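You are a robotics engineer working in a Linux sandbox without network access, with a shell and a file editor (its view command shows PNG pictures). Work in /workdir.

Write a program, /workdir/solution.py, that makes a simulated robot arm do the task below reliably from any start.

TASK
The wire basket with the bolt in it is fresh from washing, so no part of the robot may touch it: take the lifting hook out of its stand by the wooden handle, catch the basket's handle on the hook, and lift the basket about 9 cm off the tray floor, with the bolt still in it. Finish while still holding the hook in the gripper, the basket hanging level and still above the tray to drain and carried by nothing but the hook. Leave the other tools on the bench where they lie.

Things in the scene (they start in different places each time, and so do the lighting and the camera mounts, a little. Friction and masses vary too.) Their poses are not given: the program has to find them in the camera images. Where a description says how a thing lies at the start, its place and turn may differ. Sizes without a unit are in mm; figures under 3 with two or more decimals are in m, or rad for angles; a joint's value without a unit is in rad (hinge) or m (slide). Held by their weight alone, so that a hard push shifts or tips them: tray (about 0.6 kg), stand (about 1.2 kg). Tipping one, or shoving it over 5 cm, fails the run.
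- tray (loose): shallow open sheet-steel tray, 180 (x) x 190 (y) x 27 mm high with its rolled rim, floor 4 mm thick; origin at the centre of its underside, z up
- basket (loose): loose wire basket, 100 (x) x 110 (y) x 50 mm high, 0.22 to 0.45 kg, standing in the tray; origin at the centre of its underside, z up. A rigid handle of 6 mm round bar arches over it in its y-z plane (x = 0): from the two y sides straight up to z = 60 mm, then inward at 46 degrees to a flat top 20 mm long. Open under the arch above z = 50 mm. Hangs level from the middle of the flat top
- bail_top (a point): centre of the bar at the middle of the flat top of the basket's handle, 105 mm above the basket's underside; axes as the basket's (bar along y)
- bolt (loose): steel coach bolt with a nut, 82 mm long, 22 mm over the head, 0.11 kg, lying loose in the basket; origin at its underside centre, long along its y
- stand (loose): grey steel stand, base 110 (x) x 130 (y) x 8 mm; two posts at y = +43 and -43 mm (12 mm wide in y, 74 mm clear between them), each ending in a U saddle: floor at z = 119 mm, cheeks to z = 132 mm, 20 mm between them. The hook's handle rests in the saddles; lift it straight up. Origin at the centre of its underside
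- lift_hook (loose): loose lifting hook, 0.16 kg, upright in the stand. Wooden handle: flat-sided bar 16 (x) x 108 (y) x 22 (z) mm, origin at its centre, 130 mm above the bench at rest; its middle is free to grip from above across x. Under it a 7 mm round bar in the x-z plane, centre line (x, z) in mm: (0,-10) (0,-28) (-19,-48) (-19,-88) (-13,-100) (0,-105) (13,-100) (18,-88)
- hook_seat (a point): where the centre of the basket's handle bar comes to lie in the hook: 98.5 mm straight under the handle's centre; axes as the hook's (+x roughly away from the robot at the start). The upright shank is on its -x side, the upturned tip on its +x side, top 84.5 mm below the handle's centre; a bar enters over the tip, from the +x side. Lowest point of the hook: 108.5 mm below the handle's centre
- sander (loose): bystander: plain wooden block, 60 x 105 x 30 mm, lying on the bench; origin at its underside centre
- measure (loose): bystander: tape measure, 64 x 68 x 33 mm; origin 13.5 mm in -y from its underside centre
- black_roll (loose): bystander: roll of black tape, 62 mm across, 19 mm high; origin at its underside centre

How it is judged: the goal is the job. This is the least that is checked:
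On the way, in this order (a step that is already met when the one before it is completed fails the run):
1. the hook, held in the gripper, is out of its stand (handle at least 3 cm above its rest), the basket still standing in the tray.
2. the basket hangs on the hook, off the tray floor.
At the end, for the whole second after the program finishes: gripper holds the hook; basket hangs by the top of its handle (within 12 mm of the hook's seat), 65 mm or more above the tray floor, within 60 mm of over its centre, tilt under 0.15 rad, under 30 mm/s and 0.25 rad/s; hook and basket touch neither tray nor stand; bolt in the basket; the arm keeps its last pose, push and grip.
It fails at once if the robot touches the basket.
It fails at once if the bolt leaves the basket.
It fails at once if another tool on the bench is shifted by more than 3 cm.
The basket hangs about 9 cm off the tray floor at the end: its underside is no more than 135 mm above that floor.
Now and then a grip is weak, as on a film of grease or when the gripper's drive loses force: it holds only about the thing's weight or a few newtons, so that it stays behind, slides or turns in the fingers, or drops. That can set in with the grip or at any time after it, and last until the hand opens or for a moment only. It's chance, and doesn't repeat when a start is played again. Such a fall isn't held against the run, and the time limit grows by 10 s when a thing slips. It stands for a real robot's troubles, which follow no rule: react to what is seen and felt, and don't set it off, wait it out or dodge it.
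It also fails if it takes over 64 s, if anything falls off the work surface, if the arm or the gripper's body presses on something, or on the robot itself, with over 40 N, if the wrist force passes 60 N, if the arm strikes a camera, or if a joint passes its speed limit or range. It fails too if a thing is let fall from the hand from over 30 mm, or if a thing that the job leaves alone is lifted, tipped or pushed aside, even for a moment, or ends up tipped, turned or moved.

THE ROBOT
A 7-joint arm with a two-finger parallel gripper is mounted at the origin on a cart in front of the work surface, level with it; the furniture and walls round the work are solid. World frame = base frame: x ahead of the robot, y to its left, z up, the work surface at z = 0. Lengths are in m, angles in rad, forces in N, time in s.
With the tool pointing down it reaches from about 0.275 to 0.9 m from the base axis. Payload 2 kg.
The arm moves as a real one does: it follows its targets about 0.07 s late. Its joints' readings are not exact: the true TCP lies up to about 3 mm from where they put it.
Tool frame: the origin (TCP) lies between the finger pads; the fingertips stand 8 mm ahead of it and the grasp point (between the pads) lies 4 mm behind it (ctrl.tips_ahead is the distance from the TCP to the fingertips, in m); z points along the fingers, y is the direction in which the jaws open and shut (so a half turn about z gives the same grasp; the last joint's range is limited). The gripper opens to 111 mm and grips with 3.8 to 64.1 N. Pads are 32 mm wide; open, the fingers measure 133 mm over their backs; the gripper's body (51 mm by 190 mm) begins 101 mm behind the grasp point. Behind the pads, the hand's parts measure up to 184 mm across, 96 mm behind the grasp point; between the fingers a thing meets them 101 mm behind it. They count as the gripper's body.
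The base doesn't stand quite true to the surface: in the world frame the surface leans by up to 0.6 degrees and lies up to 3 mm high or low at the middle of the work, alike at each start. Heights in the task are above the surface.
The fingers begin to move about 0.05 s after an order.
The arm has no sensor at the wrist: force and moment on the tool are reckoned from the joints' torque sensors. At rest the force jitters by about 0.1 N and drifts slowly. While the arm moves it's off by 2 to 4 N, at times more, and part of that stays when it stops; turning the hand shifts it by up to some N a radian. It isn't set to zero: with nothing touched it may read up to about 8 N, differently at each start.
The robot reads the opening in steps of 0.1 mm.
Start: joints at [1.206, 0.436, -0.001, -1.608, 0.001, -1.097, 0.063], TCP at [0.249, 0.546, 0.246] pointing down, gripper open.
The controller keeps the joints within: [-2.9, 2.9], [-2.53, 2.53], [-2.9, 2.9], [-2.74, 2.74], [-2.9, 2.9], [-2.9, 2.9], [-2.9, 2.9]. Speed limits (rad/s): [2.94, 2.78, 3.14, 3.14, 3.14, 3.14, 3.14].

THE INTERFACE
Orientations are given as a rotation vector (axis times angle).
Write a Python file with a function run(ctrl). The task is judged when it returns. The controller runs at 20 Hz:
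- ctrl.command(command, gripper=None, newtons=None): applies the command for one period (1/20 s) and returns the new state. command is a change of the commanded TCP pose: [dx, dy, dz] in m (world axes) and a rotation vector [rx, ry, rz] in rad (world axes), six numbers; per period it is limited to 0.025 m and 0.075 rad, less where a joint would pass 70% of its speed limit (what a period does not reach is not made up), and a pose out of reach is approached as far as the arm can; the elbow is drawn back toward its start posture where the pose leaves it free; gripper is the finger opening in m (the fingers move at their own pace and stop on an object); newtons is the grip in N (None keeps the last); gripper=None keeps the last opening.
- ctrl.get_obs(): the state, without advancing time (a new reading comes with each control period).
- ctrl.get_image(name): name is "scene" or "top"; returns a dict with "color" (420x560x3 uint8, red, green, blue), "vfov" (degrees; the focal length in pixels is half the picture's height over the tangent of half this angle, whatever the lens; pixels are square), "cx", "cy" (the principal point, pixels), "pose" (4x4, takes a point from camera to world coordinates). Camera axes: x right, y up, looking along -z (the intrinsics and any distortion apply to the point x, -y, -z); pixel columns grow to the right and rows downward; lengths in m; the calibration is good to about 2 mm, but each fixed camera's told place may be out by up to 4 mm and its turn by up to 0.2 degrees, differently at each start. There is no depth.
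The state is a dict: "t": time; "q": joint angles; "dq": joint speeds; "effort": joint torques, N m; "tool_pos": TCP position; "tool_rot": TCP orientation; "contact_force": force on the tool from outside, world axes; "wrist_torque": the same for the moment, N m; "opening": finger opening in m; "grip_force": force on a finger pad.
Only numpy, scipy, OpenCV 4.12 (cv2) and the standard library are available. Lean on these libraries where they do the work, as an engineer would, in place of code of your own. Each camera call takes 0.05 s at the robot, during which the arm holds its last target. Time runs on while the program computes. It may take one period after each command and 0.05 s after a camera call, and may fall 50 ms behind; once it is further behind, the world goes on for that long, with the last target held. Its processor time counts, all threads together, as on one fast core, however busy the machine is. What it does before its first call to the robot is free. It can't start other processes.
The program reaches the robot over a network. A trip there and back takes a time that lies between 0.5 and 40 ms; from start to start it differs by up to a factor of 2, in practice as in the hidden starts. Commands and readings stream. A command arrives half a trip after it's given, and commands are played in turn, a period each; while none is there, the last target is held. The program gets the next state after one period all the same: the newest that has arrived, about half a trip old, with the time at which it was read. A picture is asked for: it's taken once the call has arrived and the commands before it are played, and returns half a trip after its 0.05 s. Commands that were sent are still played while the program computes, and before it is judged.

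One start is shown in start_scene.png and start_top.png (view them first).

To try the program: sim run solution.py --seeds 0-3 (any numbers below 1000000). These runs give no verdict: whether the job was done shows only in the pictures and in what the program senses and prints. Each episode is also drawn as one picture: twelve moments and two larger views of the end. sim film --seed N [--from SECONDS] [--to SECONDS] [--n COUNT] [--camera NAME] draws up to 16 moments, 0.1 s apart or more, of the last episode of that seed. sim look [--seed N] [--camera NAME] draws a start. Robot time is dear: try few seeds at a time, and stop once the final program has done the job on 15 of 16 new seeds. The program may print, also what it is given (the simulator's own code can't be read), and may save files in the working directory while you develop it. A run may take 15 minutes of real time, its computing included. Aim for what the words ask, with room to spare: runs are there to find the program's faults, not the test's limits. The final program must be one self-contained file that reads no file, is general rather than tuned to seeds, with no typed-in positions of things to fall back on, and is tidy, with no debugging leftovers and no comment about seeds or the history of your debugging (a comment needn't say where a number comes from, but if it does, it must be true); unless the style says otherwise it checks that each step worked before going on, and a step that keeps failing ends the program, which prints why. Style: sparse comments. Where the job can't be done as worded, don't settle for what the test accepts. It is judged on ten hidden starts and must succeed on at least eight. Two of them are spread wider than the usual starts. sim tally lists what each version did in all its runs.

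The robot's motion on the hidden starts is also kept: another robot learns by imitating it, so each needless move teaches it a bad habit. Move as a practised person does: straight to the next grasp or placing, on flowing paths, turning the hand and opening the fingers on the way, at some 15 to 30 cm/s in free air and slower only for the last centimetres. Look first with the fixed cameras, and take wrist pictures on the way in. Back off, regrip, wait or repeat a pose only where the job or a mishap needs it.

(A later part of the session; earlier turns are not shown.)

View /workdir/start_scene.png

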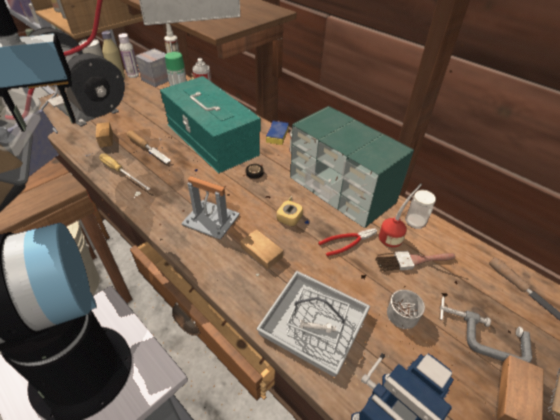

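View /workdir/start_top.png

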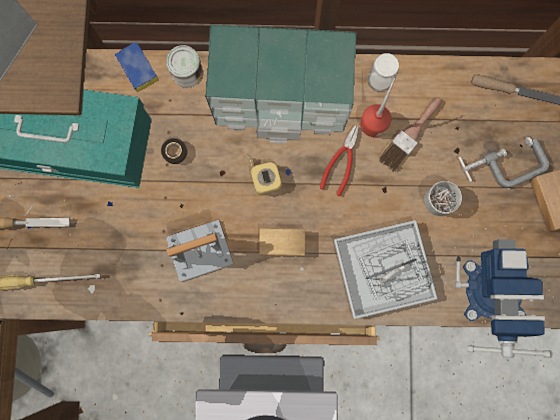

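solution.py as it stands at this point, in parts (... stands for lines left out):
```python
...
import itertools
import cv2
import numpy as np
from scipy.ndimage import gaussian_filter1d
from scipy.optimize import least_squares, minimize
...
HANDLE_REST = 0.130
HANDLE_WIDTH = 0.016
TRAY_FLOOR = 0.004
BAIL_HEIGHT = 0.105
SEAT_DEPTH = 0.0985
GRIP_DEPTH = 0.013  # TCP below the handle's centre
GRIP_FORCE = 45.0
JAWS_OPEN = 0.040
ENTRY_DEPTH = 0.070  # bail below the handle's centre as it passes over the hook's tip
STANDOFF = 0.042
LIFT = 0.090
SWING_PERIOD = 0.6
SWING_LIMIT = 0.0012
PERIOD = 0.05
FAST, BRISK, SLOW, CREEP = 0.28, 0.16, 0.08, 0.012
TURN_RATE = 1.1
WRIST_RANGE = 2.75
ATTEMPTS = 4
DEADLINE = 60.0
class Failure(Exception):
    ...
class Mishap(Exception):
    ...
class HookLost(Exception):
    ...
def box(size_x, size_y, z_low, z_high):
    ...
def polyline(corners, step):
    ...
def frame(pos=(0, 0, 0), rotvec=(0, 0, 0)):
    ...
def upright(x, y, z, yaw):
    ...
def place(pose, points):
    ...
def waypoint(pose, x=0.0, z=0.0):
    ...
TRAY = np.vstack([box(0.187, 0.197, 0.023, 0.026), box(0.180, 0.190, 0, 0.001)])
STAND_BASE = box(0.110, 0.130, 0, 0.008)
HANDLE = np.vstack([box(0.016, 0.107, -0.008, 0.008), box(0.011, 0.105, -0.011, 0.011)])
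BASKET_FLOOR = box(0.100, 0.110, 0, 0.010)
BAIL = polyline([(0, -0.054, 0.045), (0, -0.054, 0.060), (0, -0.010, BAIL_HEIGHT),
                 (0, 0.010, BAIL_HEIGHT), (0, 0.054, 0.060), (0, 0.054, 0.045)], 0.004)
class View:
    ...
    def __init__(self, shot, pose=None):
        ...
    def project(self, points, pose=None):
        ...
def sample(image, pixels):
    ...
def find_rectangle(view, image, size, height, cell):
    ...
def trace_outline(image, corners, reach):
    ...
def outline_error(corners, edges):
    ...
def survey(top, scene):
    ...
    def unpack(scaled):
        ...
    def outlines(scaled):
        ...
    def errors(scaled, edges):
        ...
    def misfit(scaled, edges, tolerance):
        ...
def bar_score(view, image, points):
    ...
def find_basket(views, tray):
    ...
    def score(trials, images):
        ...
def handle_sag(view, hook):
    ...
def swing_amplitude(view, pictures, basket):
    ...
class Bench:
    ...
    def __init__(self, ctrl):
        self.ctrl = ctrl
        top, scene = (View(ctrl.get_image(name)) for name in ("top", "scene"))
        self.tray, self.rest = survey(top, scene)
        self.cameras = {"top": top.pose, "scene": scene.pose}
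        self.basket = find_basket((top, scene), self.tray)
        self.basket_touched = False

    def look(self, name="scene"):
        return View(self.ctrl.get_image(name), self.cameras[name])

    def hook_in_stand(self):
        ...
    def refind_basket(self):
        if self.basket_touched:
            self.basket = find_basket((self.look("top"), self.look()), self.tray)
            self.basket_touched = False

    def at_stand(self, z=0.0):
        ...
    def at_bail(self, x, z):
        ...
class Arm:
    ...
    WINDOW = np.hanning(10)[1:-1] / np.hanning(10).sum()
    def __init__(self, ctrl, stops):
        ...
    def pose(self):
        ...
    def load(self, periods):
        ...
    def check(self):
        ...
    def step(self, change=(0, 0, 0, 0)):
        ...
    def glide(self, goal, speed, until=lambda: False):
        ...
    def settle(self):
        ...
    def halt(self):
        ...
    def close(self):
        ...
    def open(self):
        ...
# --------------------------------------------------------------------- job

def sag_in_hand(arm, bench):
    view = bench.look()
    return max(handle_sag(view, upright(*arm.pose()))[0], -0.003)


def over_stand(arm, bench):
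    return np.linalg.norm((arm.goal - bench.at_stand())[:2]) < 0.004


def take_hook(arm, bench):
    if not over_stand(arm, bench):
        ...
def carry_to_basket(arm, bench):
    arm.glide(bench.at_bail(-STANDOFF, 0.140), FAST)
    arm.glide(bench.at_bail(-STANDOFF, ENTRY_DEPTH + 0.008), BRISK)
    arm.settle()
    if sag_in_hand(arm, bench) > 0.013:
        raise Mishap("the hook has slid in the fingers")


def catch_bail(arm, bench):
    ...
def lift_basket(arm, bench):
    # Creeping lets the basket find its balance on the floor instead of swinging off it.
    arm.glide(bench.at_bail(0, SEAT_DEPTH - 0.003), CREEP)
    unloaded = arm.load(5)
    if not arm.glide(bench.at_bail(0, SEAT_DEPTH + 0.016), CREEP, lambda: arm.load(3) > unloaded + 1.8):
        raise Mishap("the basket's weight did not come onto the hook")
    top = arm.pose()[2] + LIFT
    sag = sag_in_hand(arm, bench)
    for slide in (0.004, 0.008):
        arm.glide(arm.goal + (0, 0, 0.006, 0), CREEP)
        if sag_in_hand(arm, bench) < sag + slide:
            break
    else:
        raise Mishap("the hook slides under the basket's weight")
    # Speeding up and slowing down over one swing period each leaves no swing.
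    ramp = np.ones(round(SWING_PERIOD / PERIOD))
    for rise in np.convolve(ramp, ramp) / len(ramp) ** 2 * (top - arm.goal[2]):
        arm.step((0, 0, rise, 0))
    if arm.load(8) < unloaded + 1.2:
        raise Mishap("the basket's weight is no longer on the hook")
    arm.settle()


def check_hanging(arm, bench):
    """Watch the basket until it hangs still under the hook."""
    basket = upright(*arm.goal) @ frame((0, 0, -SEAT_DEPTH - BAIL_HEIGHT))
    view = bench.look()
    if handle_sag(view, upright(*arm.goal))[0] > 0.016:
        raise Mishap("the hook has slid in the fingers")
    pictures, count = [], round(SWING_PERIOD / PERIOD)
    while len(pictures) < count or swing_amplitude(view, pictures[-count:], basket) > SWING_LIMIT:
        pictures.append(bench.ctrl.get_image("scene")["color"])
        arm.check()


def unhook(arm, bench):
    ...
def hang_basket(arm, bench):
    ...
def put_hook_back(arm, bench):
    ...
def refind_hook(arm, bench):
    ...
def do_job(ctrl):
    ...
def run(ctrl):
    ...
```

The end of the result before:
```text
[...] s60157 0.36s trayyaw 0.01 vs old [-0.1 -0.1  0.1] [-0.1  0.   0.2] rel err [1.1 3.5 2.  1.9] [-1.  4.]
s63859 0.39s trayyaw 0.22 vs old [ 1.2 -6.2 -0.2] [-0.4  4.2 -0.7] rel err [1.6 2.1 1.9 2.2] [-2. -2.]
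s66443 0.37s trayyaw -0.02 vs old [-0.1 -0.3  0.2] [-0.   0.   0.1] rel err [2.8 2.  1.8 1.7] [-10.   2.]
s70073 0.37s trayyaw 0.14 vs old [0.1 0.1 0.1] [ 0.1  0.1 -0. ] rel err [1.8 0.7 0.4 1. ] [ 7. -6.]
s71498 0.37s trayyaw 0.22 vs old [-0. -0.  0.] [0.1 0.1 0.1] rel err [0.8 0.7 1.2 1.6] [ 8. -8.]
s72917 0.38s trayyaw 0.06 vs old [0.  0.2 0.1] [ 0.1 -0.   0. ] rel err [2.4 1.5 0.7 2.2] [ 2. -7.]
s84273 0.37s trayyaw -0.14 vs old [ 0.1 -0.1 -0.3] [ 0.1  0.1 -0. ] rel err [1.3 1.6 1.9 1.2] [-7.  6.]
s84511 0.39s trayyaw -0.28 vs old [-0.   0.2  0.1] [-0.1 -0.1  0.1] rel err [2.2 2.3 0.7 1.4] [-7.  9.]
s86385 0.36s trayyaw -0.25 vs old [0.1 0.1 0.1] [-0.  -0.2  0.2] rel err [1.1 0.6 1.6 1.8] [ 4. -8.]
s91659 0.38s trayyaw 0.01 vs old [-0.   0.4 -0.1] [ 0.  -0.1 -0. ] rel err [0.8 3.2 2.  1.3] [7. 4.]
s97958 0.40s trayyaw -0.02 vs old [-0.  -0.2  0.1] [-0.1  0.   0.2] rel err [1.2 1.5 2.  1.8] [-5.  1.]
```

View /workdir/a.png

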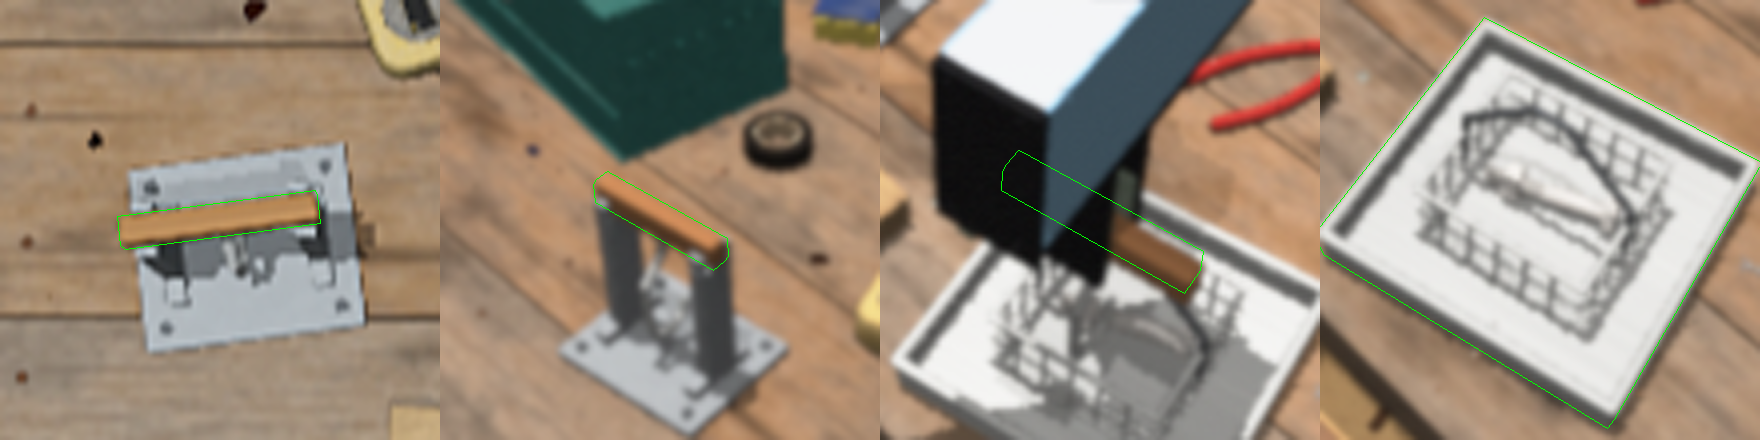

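```bash
cd /workdir; python3 - <<'E'
s=open('solution.py').read()
def rep(a,b):
    global s
    assert a in s,a
    s=s.replace(a,b)
rep('''    if sag_in_hand(arm, bench) > 0.013:
        raise Mishap("the hook has slid in the fingers")
''',"    check_hook_in_hand(arm, bench)\n")
rep('''    view = bench.look()
    if handle_sag(view, upright(*arm.goal))[0] > 0.016:
        raise Mishap("the hook has slid in the fingers")
''',"    check_hook_in_hand(arm, bench)\n")
rep("swing_amplitude(view, pictures[-count:]","swing_amplitude(bench.views[\"scene\"], pictures[-count:]")
rep('self.cameras = {"top": top.pose, "scene": scene.pose}','self.views = {"top": top, "scene": scene}')
rep("self.cameras[name]","self.views[name].pose")
rep("        self.basket_touched = False\n\n    def look","        self.basket_touched = False\n        self.last_slide = 0.0\n\n    def look")
rep("def over_stand",'''def check_hook_in_hand(arm, bench):
    sag = sag_in_hand(arm, bench)
    # The same reading after a fresh grip is the camera's error, not a slide.
    if sag > 0.013 and abs(sag - bench.last_slide) > 0.0025:
        bench.last_slide = sag
        raise Mishap("the hook has slid in the fingers")


def over_stand''')
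rep("each leaves no swing","each leaves little swing")
open('solution.py','w').write(s)
E
cat solution.py wrap.py > dev2.py; sim run dev2.py --seeds 200-207 | grep -v 'drawn\|printed' | tee o.txt; python3 ev.py o.txt
```

View /workdir/a.png

```text
seed 200: ran (14.74 s, 0.39 s of it while the program computed)
  peaks (forces smoothed over 0.04 s; joint_speed as a share of its limit): {'wrist_N': 5.65, 'joint_speed': 0.27}
    sag 3 0.93; sag -0 0.94; sag -0 0.94; sag -1 1.00; swing 0.78; The basket hangs still on the hook.
    id 58219 t 12.1
seed 201: ran (15.19 s, 0.39 s of it while the program computed)
  peaks (forces smoothed over 0.04 s; joint_speed as a share of its limit): {'wrist_N': 5.25, 'joint_speed': 0.27}
    sag 5 0.90; sag -1 0.93; sag -1 0.93; sag -1 1.00; swing 0.77; The basket hangs still on the hook.
    id 74175 t 12.6
seed 202: ran (14.22 s, 0.43 s of it while the program computed)
  peaks (forces smoothed over 0.04 s; joint_speed as a share of its limit): {'wrist_N': 6.15, 'joint_speed': 0.31}
    sag -1 0.93; sag 1 0.94; sag 2 0.93; sag 2 1.00; swing 0.67; The basket hangs still on the hook.
    id 17569 t 11.5
seed 203: ran (13.7 s, 0.42 s of it while the program computed)
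  peaks (forces smoothed over 0.04 s; joint_speed as a share of its limit): {'wrist_N': 6.36, 'joint_speed': 0.27}
    sag -0 0.94; sag -1 0.87; sag 1 0.90; sag -1 1.00; swing 0.64; The basket hangs still on the hook.
    id 10514 t 11.1
seed 204: ran (13.77 s, 0.38 s of it while the program computed)
  peaks (forces smoothed over 0.04 s; joint_speed as a share of its limit): {'wrist_N': 6.92, 'joint_speed': 0.27}
    sag 2 0.91; sag -0 0.94; sag -1 0.99; sag -1 0.99; swing 0.59; The basket hangs still on the hook.
    id 15905 t 11.1
seed 205: ran (13.87 s, 0.37 s of it while the program computed)
  peaks (forces smoothed over 0.04 s; joint_speed as a share of its limit): {'wrist_N': 5.29, 'joint_speed': 0.24}
    sag 7 0.88; sag -0 0.85; sag 1 0.79; sag -2 1.00; swing 0.90; The basket hangs still on the hook.
    id 78737 t 11.3
seed 206: ran (14.66 s, 0.39 s of it while the program computed)
  peaks (forces smoothed over 0.04 s; joint_speed as a share of its limit): {'wrist_N': 6.38, 'joint_speed': 0.35}
    sag -0 0.78; sag -6 0.83; sag -6 0.87; sag 3 0.99; swing 0.28; The basket hangs still on the hook.
    id 64334 t 12.0
seed 207: ran (14.07 s, 0.38 s of it while the program computed)
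  peaks (forces smoothed over 0.04 s; joint_speed as a share of its limit): {'wrist_N': 5.36, 'joint_speed': 0.26}
    sag -1 0.96; sag -0 0.86; sag -0 0.83; sag 1 0.99; swing 0.49; The basket hangs still on the hook.
    id 77726 t 11.5
8 run
58219 swing mm 0.48 off [-0.9  0.2  0.1] rpy [-0.02  0.    0.  ] tilt 0.02 height 92 fit 0.89 open 0.015738 grip 45
74175 swing mm 0.52 off [-0.2  0.8  0.5] rpy [-0.03 -0.05 -0.01] tilt 0.06 height 91 fit 1.06 open 0.015738 grip 45
17569 swing mm 0.36 off [-0.9 -1.8 -2.4] rpy [-0.01 -0.05  0.  ] tilt 0.05 height 90 fit 0.73 open 0.015738 grip 45
10514 swing mm 0.35 off [-0.  -0.3 -0.1] rpy [-0.   -0.    0.01] tilt 0.01 height 91 fit 0.90 open 0.015738 grip 45
15905 swing mm 0.28 off [1.1 1.1 1.6] rpy [-0.03 -0.05  0.02] tilt 0.06 height 91 fit 0.33 open 0.015738 grip 45
78737 swing mm 0.61 off [-1.4 -0.3 -0.8] rpy [-0.02  0.02  0.  ] tilt 0.03 height 91 fit 0.86 open 0.015738 grip 45
64334 swing mm 0.21 off [-1.8  0.4 -1.1] rpy [-0.06 -0.04 -0.02] tilt 0.08 height 89 fit 1.00 open 0.015738 grip 45
77726 swing mm 0.20 off [-0.9  0.8 -0. ] rpy [-0.01 -0.02 -0.01] tilt 0.02 height 91 fit 1.15 open 0.015738 grip 45
```

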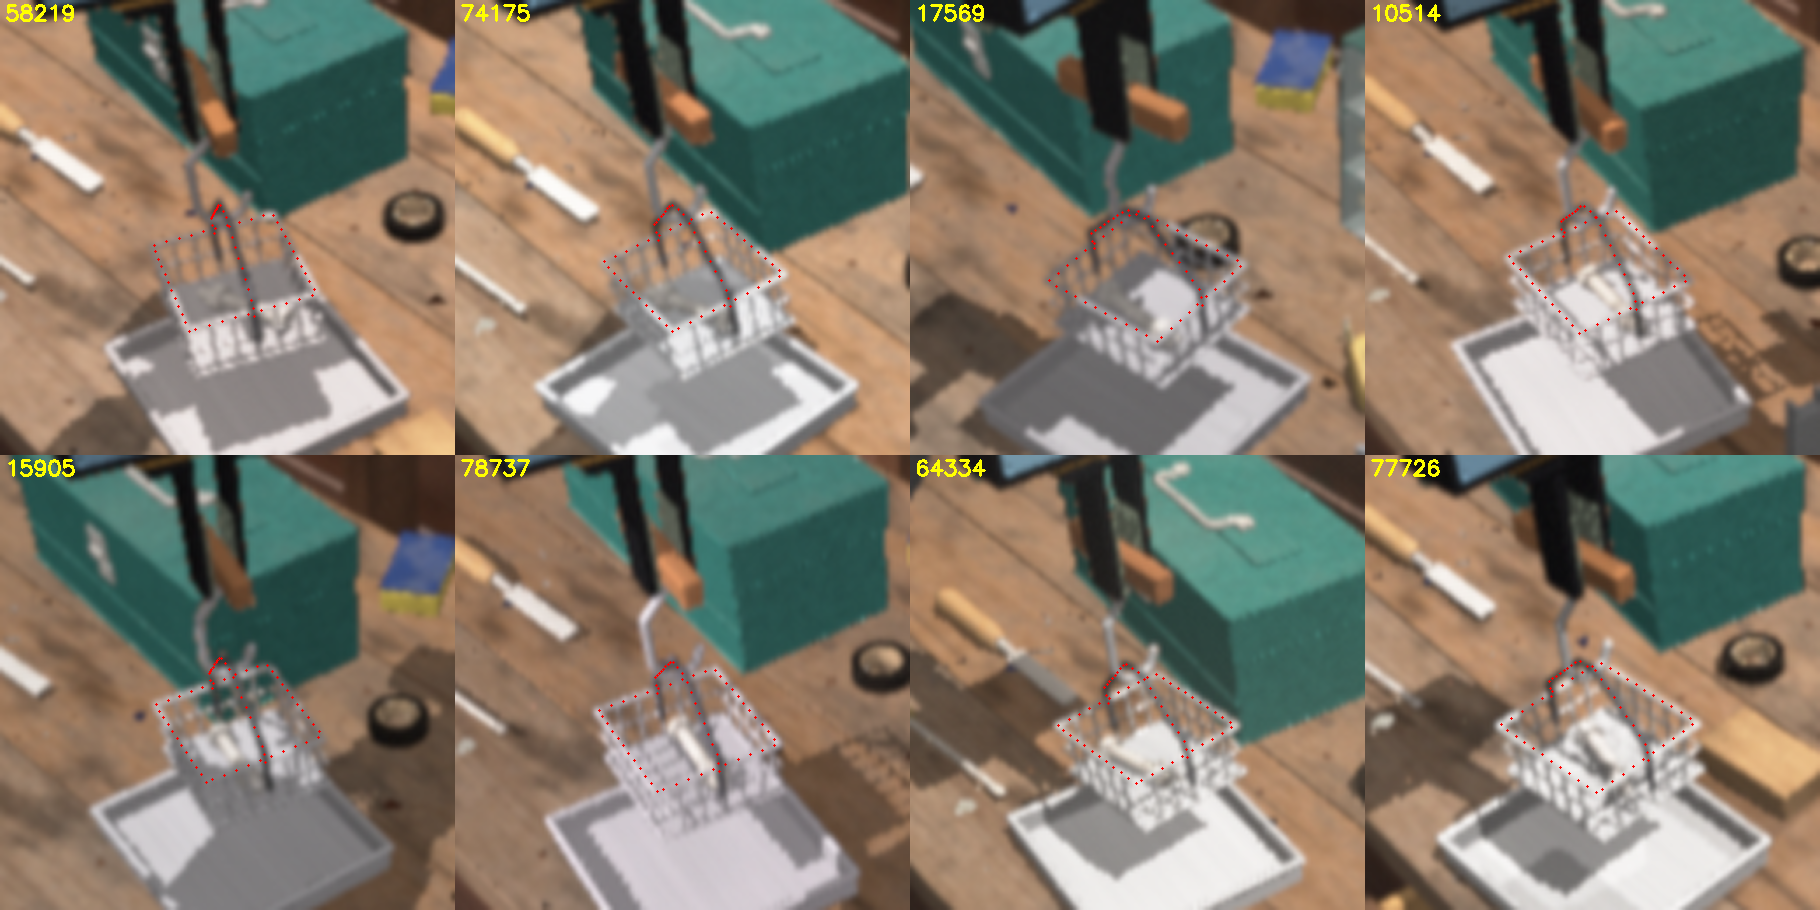

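```bash
cd /workdir; sim run dev2.py --seeds 208-213 | grep -v 'drawn\|printed' | tee o.txt; python3 ev.py o.txt; sim run solution.py --seeds 214-215 | tee o2.txt; python3 -c "
import cv2,re,numpy as np
cv2.imwrite('b.png',np.hstack([cv2.imread(p) for p in re.findall(r'/workdir/pics/\S+',open('o2.txt').read())]))"; sim tally | tail -30
```

View /workdir/a.png

View /workdir/b.png

```text
seed 208: ran (15.76 s, 0.5 s of it while the program computed)
  peaks (forces smoothed over 0.04 s; joint_speed as a share of its limit): {'wrist_N': 6.68, 'joint_speed': 0.3}
    sag 5 0.84; sag -1 0.99; sag -2 0.99; sag -2 0.99; swing 1.41; swing 1.19; The basket hangs still on the hook.
    id 57206 t 13.1
seed 209: ran (14.87 s, 0.43 s of it while the program computed)
  peaks (forces smoothed over 0.04 s; joint_speed as a share of its limit): {'wrist_N': 6.88, 'joint_speed': 0.3}
    sag -4 0.98; sag -0 0.97; sag 1 0.97; sag 2 0.94; swing 1.77; swing 1.53; swing 1.33; swing 1.17; The basket hangs still on the hook.
    id 47647 t 12.2
seed 210: ran (13.34 s, 0.42 s of it while the program computed)
  peaks (forces smoothed over 0.04 s; joint_speed as a share of its limit): {'wrist_N': 5.39, 'joint_speed': 0.28}
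    sag -4 0.61; sag -1 0.68; sag -1 0.73; sag 10 0.52; swing 0.57; The basket hangs still on the hook.
    id 26022 t 10.7
seed 211: ran (21.33 s, 0.41 s of it while the program computed)
  peaks (forces smoothed over 0.04 s; joint_speed as a share of its limit): {'wrist_N': 51.79, 'joint_speed': 0.31}
    Putting the hook back: the grip is weak.
    Putting the hook back: the grip is weak.
    sag 2 0.97; sag 1 0.80; sag 1 0.80; sag 2 0.87; swing 1.30; The basket hangs still on the hook.
    id 68949 t 18.7
seed 212: ran (13.38 s, 0.4 s of it while the program computed)
  peaks (forces smoothed over 0.04 s; joint_speed as a share of its limit): {'wrist_N': 6.9, 'joint_speed': 0.32}
    sag -3 0.90; sag -0 0.67; sag -1 0.68; sag -0 0.78; swing 1.30; The basket hangs still on the hook.
    id 3546 t 10.8
seed 213: ran (12.91 s, 0.4 s of it while the program computed)
  peaks (forces smoothed over 0.04 s; joint_speed as a share of its limit): {'wrist_N': 5.79, 'joint_speed': 0.26}
    sag -2 0.98; sag -2 0.94; sag -2 0.93; sag -0 0.86; swing 0.75; The basket hangs still on the hook.
    id 99596 t 10.3
6 run
57206 swing mm 0.84 off [0.  1.7 1.7] rpy [-0.06 -0.04 -0.01] tilt 0.07 height 92 fit 0.28 open 0.015738 grip 45
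47647 swing mm 0.82 off [-2.9 -0.4 -1.5] rpy [-0.01 -0.03 -0.03] tilt 0.04 height 88 fit 0.91 open 0.015738 grip 45
26022 swing mm 0.37 off [-4.7  0.4 -2.5] rpy [0.02 0.02 0.  ] tilt 0.03 height 88 fit 0.94 open 0.015738 grip 45
68949 swing mm 0.86 off [-3.1  0.  -2.1] rpy [-0.02 -0.01 -0.  ] tilt 0.02 height 89 fit 0.96 open 0.015738 grip 45
3546 swing mm 0.96 off [-2.9 -1.  -1.5] rpy [ 0.04 -0.01  0.  ] tilt 0.04 height 89 fit 0.81 open 0.015738 grip 45
99596 swing mm 0.29 off [-1.9 -0.5 -1.3] rpy [ 0.01 -0.02  0.  ] tilt 0.02 height 89 fit 1.07 open 0.015738 grip 45
seed 214: ran (19.21 s, 0.33 s of it while the program computed)
  peaks (forces smoothed over 0.04 s; joint_speed as a share of its limit): {'wrist_N': 14.05, 'joint_speed': 0.26}
  printed:
    Putting the hook back: the grip is weak.
    Putting the hook back: the grip is weak.
    The basket hangs still on the hook.
seed 215: ran (12.97 s, 0.33 s of it while the program computed)
  peaks (forces smoothed over 0.04 s; joint_speed as a share of its limit): {'wrist_N': 5.78, 'joint_speed': 0.3}
  printed:
    The basket hangs still on the hook.
seed 214 drawn, picture: /workdir/pics/film_79_214.png
seed 215 drawn, picture: /workdir/pics/film_79_215.png
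2 run
version 1, cap.py: 12 runs, on seeds 0-11; peak wrist force 0 N, highest fall 0 mm, largest shift of a thing to be left alone 0 mm
version 2, dev0.py: 4 runs, on seeds 0-3; peak wrist force 8 N, highest fall 0 mm, largest shift of a thing to be left alone 0 mm
version 3, dev0.py: 8 runs, on seeds 12-19; peak wrist force 8 N, highest fall 0 mm, largest shift of a thing to be left alone 0 mm
version 4, dev1.py: 6 runs, on seeds 0-3,12-13; peak wrist force 8 N, highest fall 103 mm, largest shift of a thing to be left alone 4 mm
version 5, dev2.py: 8 runs, on seeds 20-27; peak wrist force 8 N, highest fall 0 mm, largest shift of a thing to be left alone 0 mm
version 6, dev2.py: 8 runs, on seeds 22,24-26,28-31; peak wrist force 8 N, highest fall 0 mm, largest shift of a thing to be left alone 0 mm
version 7, dev3.py: 8 runs, on seeds 0-3,12-15; peak wrist force 7 N, highest fall 0 mm, largest shift of a thing to be left alone 0 mm
version 8, dev3.py: 1 runs, on seeds 12; peak wrist force 6 N, highest fall 0 mm, largest shift of a thing to be left alone 0 mm
version 9, dev2.py: 8 runs, on seeds 100-107; peak wrist force 10 N, highest fall 0 mm, largest shift of a thing to be left alone 0 mm
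version 10, dev2.py: 14 runs, on seeds 200-213; peak wrist force 52 N, highest fall 0 mm, largest shift of a thing to be left alone 0 mm
version 11, solution.py as it stands: 2 runs, on seeds 214-215; peak wrist force 14 N, highest fall 0 mm, largest shift of a thing to be left alone 0 mm
```

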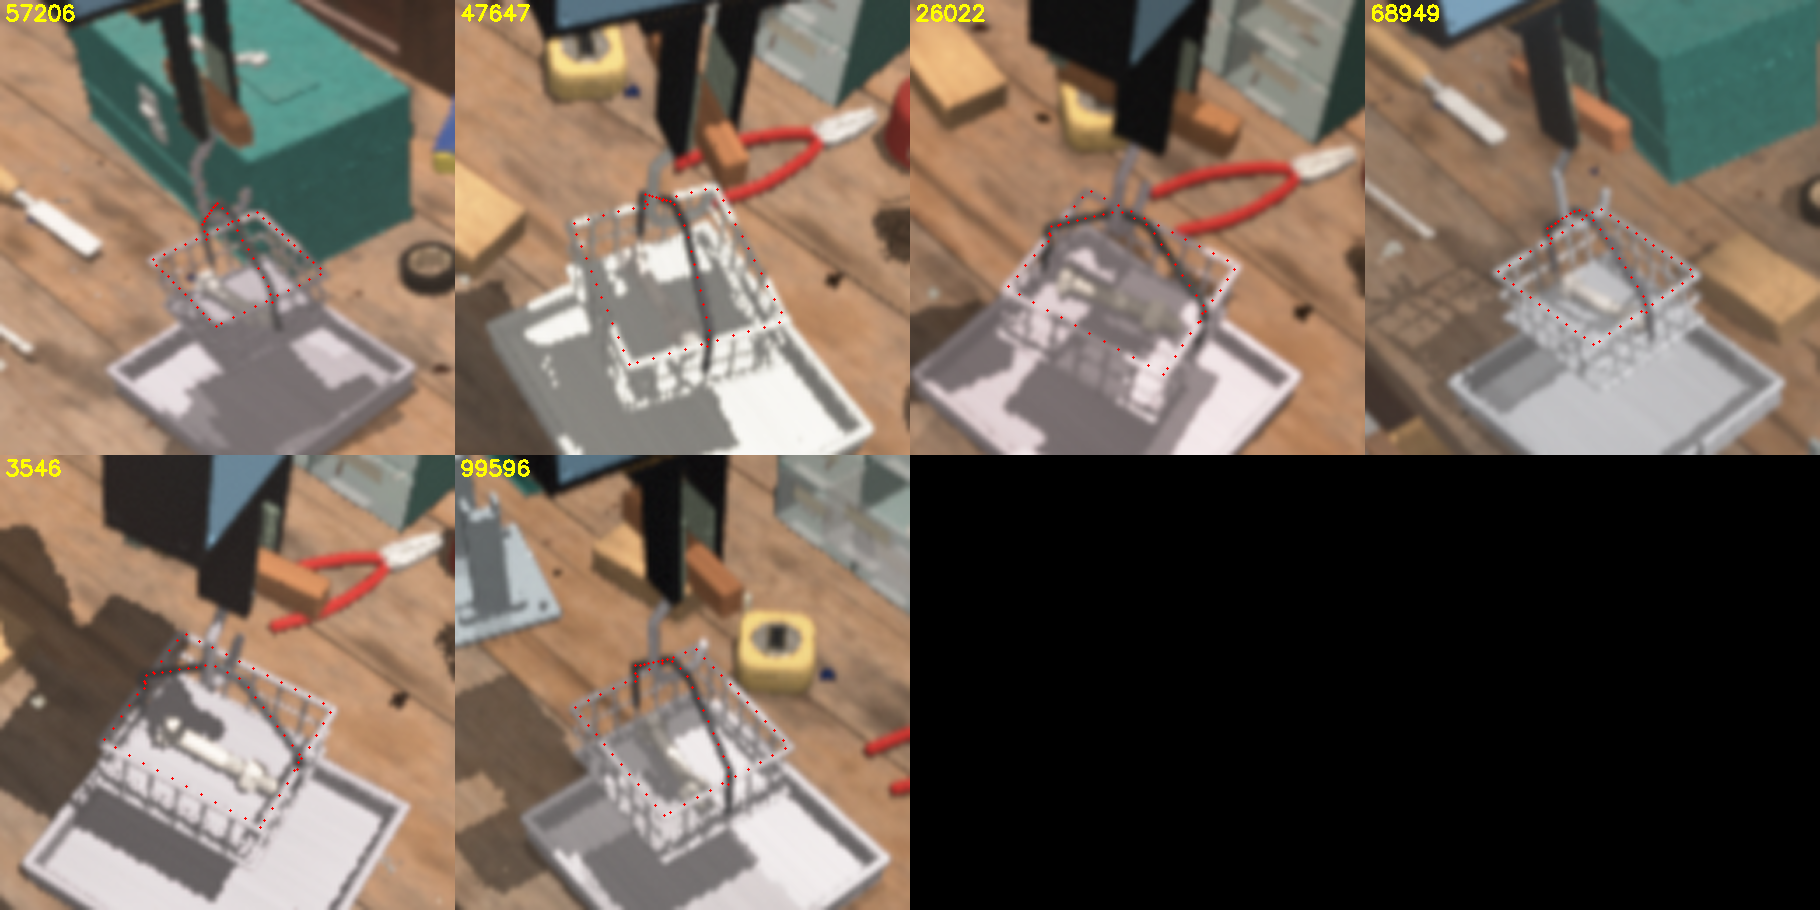

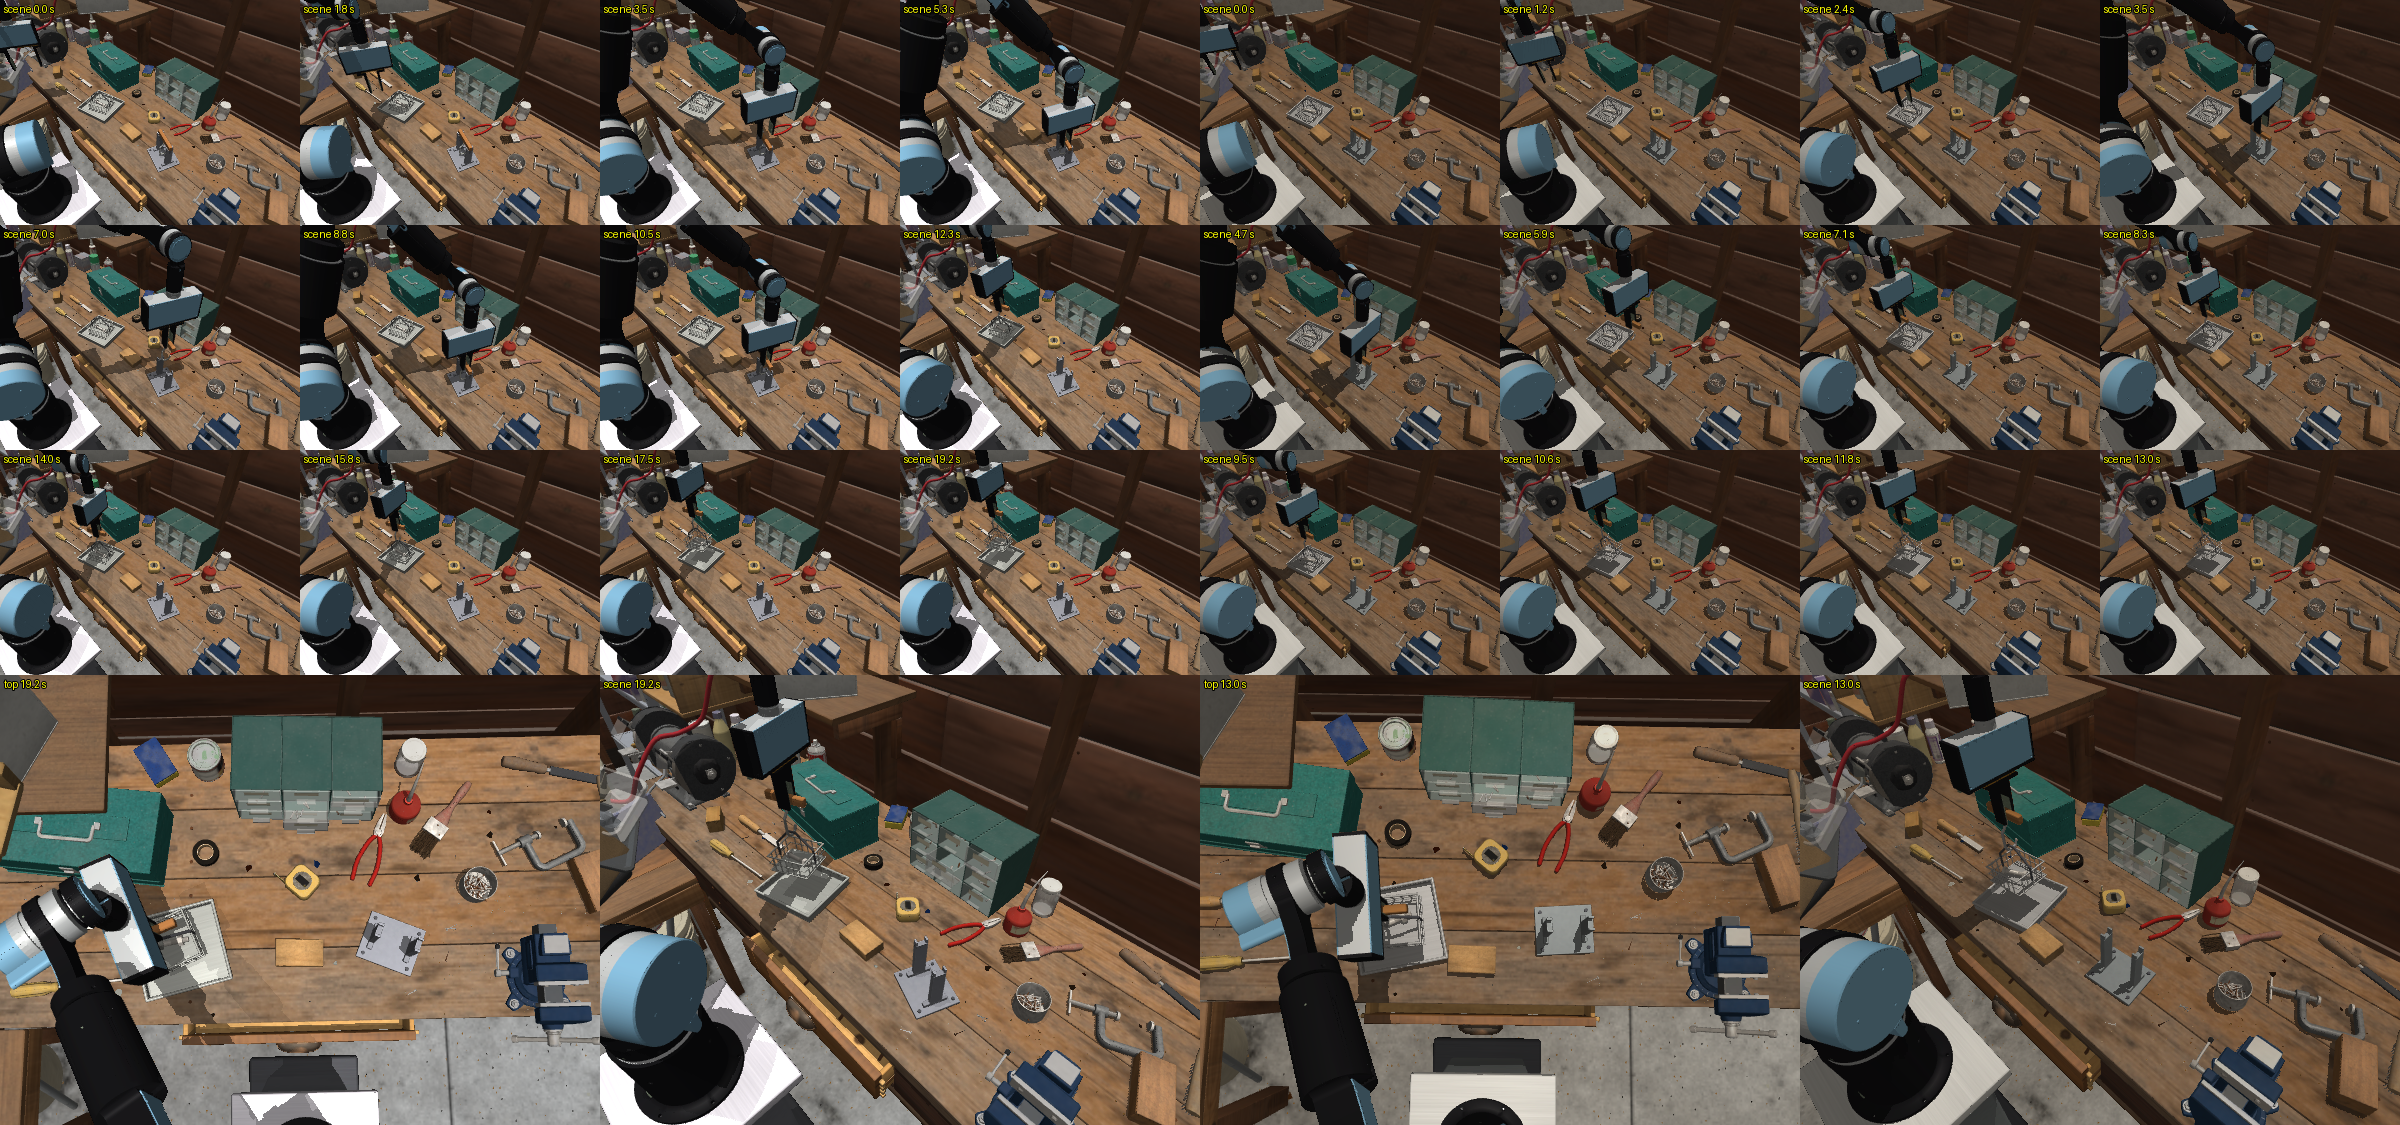

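```bash
cd /workdir; python3 - <<'E'
import pickle
from solution import *
np.set_printoptions(suppress=True)
log,S,n=pickle.load(open('data/s68949.pkl','rb')); T,H=survey(*[View(s[1]) for s in S[:2]])
k=np.argmax([o['contact_force'][2] for o in log])
for i,o in enumerate(log):
    if 3.5<o['t']<12 and (i%4==0 or abs(i-k)<9): print(round(o['t'],2),(place(np.linalg.inv(H),o['tool_pos']+[0,0,GRIP_DEPTH])*1e3).round(1),o['contact_force'].round(1),o['wrist_torque'].round(2),round(o['grip_force']),round(o['opening']*1e3,1))
E
```

```text
3.57 [-0.4 -1.  30.5] [-1.5 -2.1 -1.9] [-0.07  0.11 -0.06] 0 40.0
3.77 [-0.5  0.2  7.5] [-1.9 -1.9 -2.1] [-0.08  0.1  -0.02] 0 40.0
3.97 [0.  0.3 0.6] [-1.6 -1.5 -1.9] [-0.11  0.13 -0.02] 0 40.0
4.17 [ 1.1 -0.   0.5] [-3.9 -1.4 -3.9] [-0.07  0.37  0.  ] 45 15.7
4.37 [0.1 0.1 0.6] [-1.  -1.4 -3.9] [-0.12  0.05 -0.03] 45 15.7
4.57 [-0.5  0.2  7.4] [ 0.3 -1.8 -5.5] [-0.18 -0.14 -0.06] 45 15.7
4.77 [-1.6  0.4 27.9] [-1.7 -2.1 -5.2] [-0.15  0.17 -0.04] 45 15.7
4.97 [-1.   0.4 74.3] [-2.2 -1.6 -4.4] [-0.17  0.19  0.02] 45 15.7
5.17 [ -1.1   2.9 122.9] [-2.5 -3.8 -2.2] [-0.3   0.12  0.01] 45 15.7
5.37 [ -9.9  39.1 135.3] [-1.3 -2.8 -3.8] [-0.2   0.17 -0.07] 45 15.7
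5.57 [-23.3  94.1 131. ] [-2.2 -2.4 -3.2] [-0.08  0.1  -0.05] 45 15.7
5.77 [-35.5 146.5 127.9] [-2.  -3.2 -3.3] [-0.1   0.12 -0.11] 45 15.7
5.97 [-47.9 198.8 124.7] [-1.3 -1.8 -5.1] [-0.22  0.24 -0.03] 18 15.9
6.17 [-59.4 247.7 123.8] [-1.4 -1.2 -3.9] [ 0.08  0.08 -0.07] 45 15.7
6.37 [-63.2 262.1 141.8] [-2.4 -0.9 -3.3] [ 0.01  0.15 -0.01] 45 15.7
6.57 [-54.5 233.2 157.5] [-2.6  0.1 -3.6] [-0.07  0.21  0.08] 45 15.7
6.77 [-42.9 178.8 157.4] [-1.8 -1.4 -4.1] [-0.17  0.17  0.01] 45 15.7
6.97 [-30.6 126.2 157.2] [-0.5 -2.  -3.9] [-0.13  0.15 -0.11] 45 15.7
7.17 [-18.3  73.8 157.3] [-1.5 -0.5 -3.6] [-0.12  0.15  0.03] 45 15.7
7.37 [ -6.2  22.2 156.6] [-0.6 -1.8 -3.4] [-0.24  0.07  0.01] 45 15.7
7.57 [ -0.4  -4.4 139.2] [-1.5 -3.  -2.7] [-0.25  0.06  0.  ] 45 15.7
7.77 [ -0.4  -1.1 107. ] [-1.2 -1.6 -2.9] [-0.06  0.08 -0.06] 45 15.7
7.97 [-0.1 -0.9 75.1] [-1.  -2.2 -2.9] [-0.06  0.09 -0.1 ] 45 15.7
8.17 [-0.4 -0.8 44.9] [-0.9 -2.  -4.4] [-0.12  0.14 -0.09] 45 15.7
8.37 [-0.3 -0.4 31.6] [-1.7 -1.7 -4.1] [-0.13  0.16 -0.01] 45 15.7
8.57 [ 0.8 -0.1 28.2] [-1.9 -1.5 -3.3] [-0.11  0.13  0.  ] 45 15.7
8.77 [ 0.3  0.3 22.5] [-1.6 -2.3 -3.5] [-0.11  0.14 -0.06] 45 15.7
8.97 [ 0.1  0.1 17.6] [-1.3 -1.4 -3.5] [-0.12  0.13 -0.03] 45 15.7
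9.17 [ 0.1  0.  12.9] [-1.9 -1.3 -4.3] [-0.16  0.18  0.01] 45 15.7
9.37 [0.1 0.  8.2] [-2.  -0.8 -4.5] [-0.16  0.19  0.05] 45 15.7
9.47 [0.1 0.  5.9] [-1.9 -1.2 -4.1] [-0.15  0.16  0.02] 45 15.7
9.52 [0.1 0.  4.7] [-1.9 -1.3 -4.1] [-0.16  0.17  0.03] 45 15.7
9.57 [ 0.1 -0.   3.6] [-2.9 -2.1  5.3] [0.26 0.34 0.03] 45 15.7
9.62 [ 0.1 -0.2  3. ] [-4.2 -2.  11.3] [0.55 0.64 0.06] 45 15.7
9.67 [ 0.1 -0.3  2.8] [-7.8  2.6 38.3] [1.51 1.44 0.02] 45 15.7
9.72 [ 0.2 -0.3  2.7] [-8.9  3.3 42.3] [1.63 1.7  0.03] 45 15.7
9.77 [ 0.1 -0.3  2.7] [-9.7  3.7 45. ] [1.66 1.91 0.  ] 45 15.7
9.82 [ 0.1 -0.3  2.7] [-10.3   4.   47.9] [ 1.74  2.04 -0.01] 45 15.7
9.87 [ 0.2 -0.3  2.7] [-10.4   4.1  49.6] [ 1.78  2.09 -0.02] 45 15.7
9.92 [ 1.2 -0.5  1.8] [-0.8 -2.7 -0.9] [-0.19 -0.01 -0.02] 0 22.1
9.97 [ 1.  -0.3  1. ] [-1.3 -1.7 -2.2] [-0.13  0.1  -0.02] 0 32.6
10.02 [ 0.5 -0.   0.5] [-2.1 -2.1 -2.3] [-0.12  0.15 -0.03] 0 37.5
10.07 [ 0.3 -0.   0.3] [-2.3 -1.9 -2.3] [-0.13  0.16 -0.01] 0 39.0
10.12 [ 0.3 -0.1  0.3] [-2.3 -2.1 -2.1] [-0.13  0.14  0.  ] 0 39.6
10.17 [ 0.3 -0.1  0.2] [-2.2 -1.9 -2.2] [-0.12  0.15  0.  ] 0 39.9
10.22 [ 0.3 -0.1  0.2] [-2.1 -2.  -2.1] [-0.13  0.15 -0.01] 0 40.0
10.27 [ 0.2 -0.1  0.1] [-2.3 -2.  -2.1] [-0.12  0.16 -0.02] 0 40.0
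10.37 [ 0.1 -0.1 -0.1] [-2.1 -2.  -2. ] [-0.11  0.15 -0.02] 0 40.0
10.57 [-0.   0.  -0.1] [-2.2 -2.1 -2.1] [-0.12  0.14 -0.01] 0 22.1
10.77 [-0.1  0.1  0.2] [-2.1 -1.7 -3.5] [-0.12  0.1   0.01] 45 15.7
10.97 [-0.6  0.2  2.1] [-1.9 -1.8 -2.1] [-0.13  0.17 -0.02] 0 32.6
11.17 [-0.3  0.1  2.2] [-2.  -1.9 -2.4] [-0.15  0.16 -0.02] 0 39.9
11.37 [ 0.8 -0.1  1.7] [-2.4 -2.  -2.5] [-0.15  0.18  0.01] 0 40.0
11.57 [ 0.4 -0.1  0.7] [-2.3 -2.  -2.6] [-0.15  0.18 -0.01] 0 22.1
11.77 [ 0.4 -0.1  0.6] [-3.6 -0.7  4.9] [ 0.13  0.49 -0.03] 45 15.7
11.97 [-0.9  0.3  4.2] [ 0.5 -2.1 -6.1] [-0.16 -0.2  -0.08] 45 15.7
```

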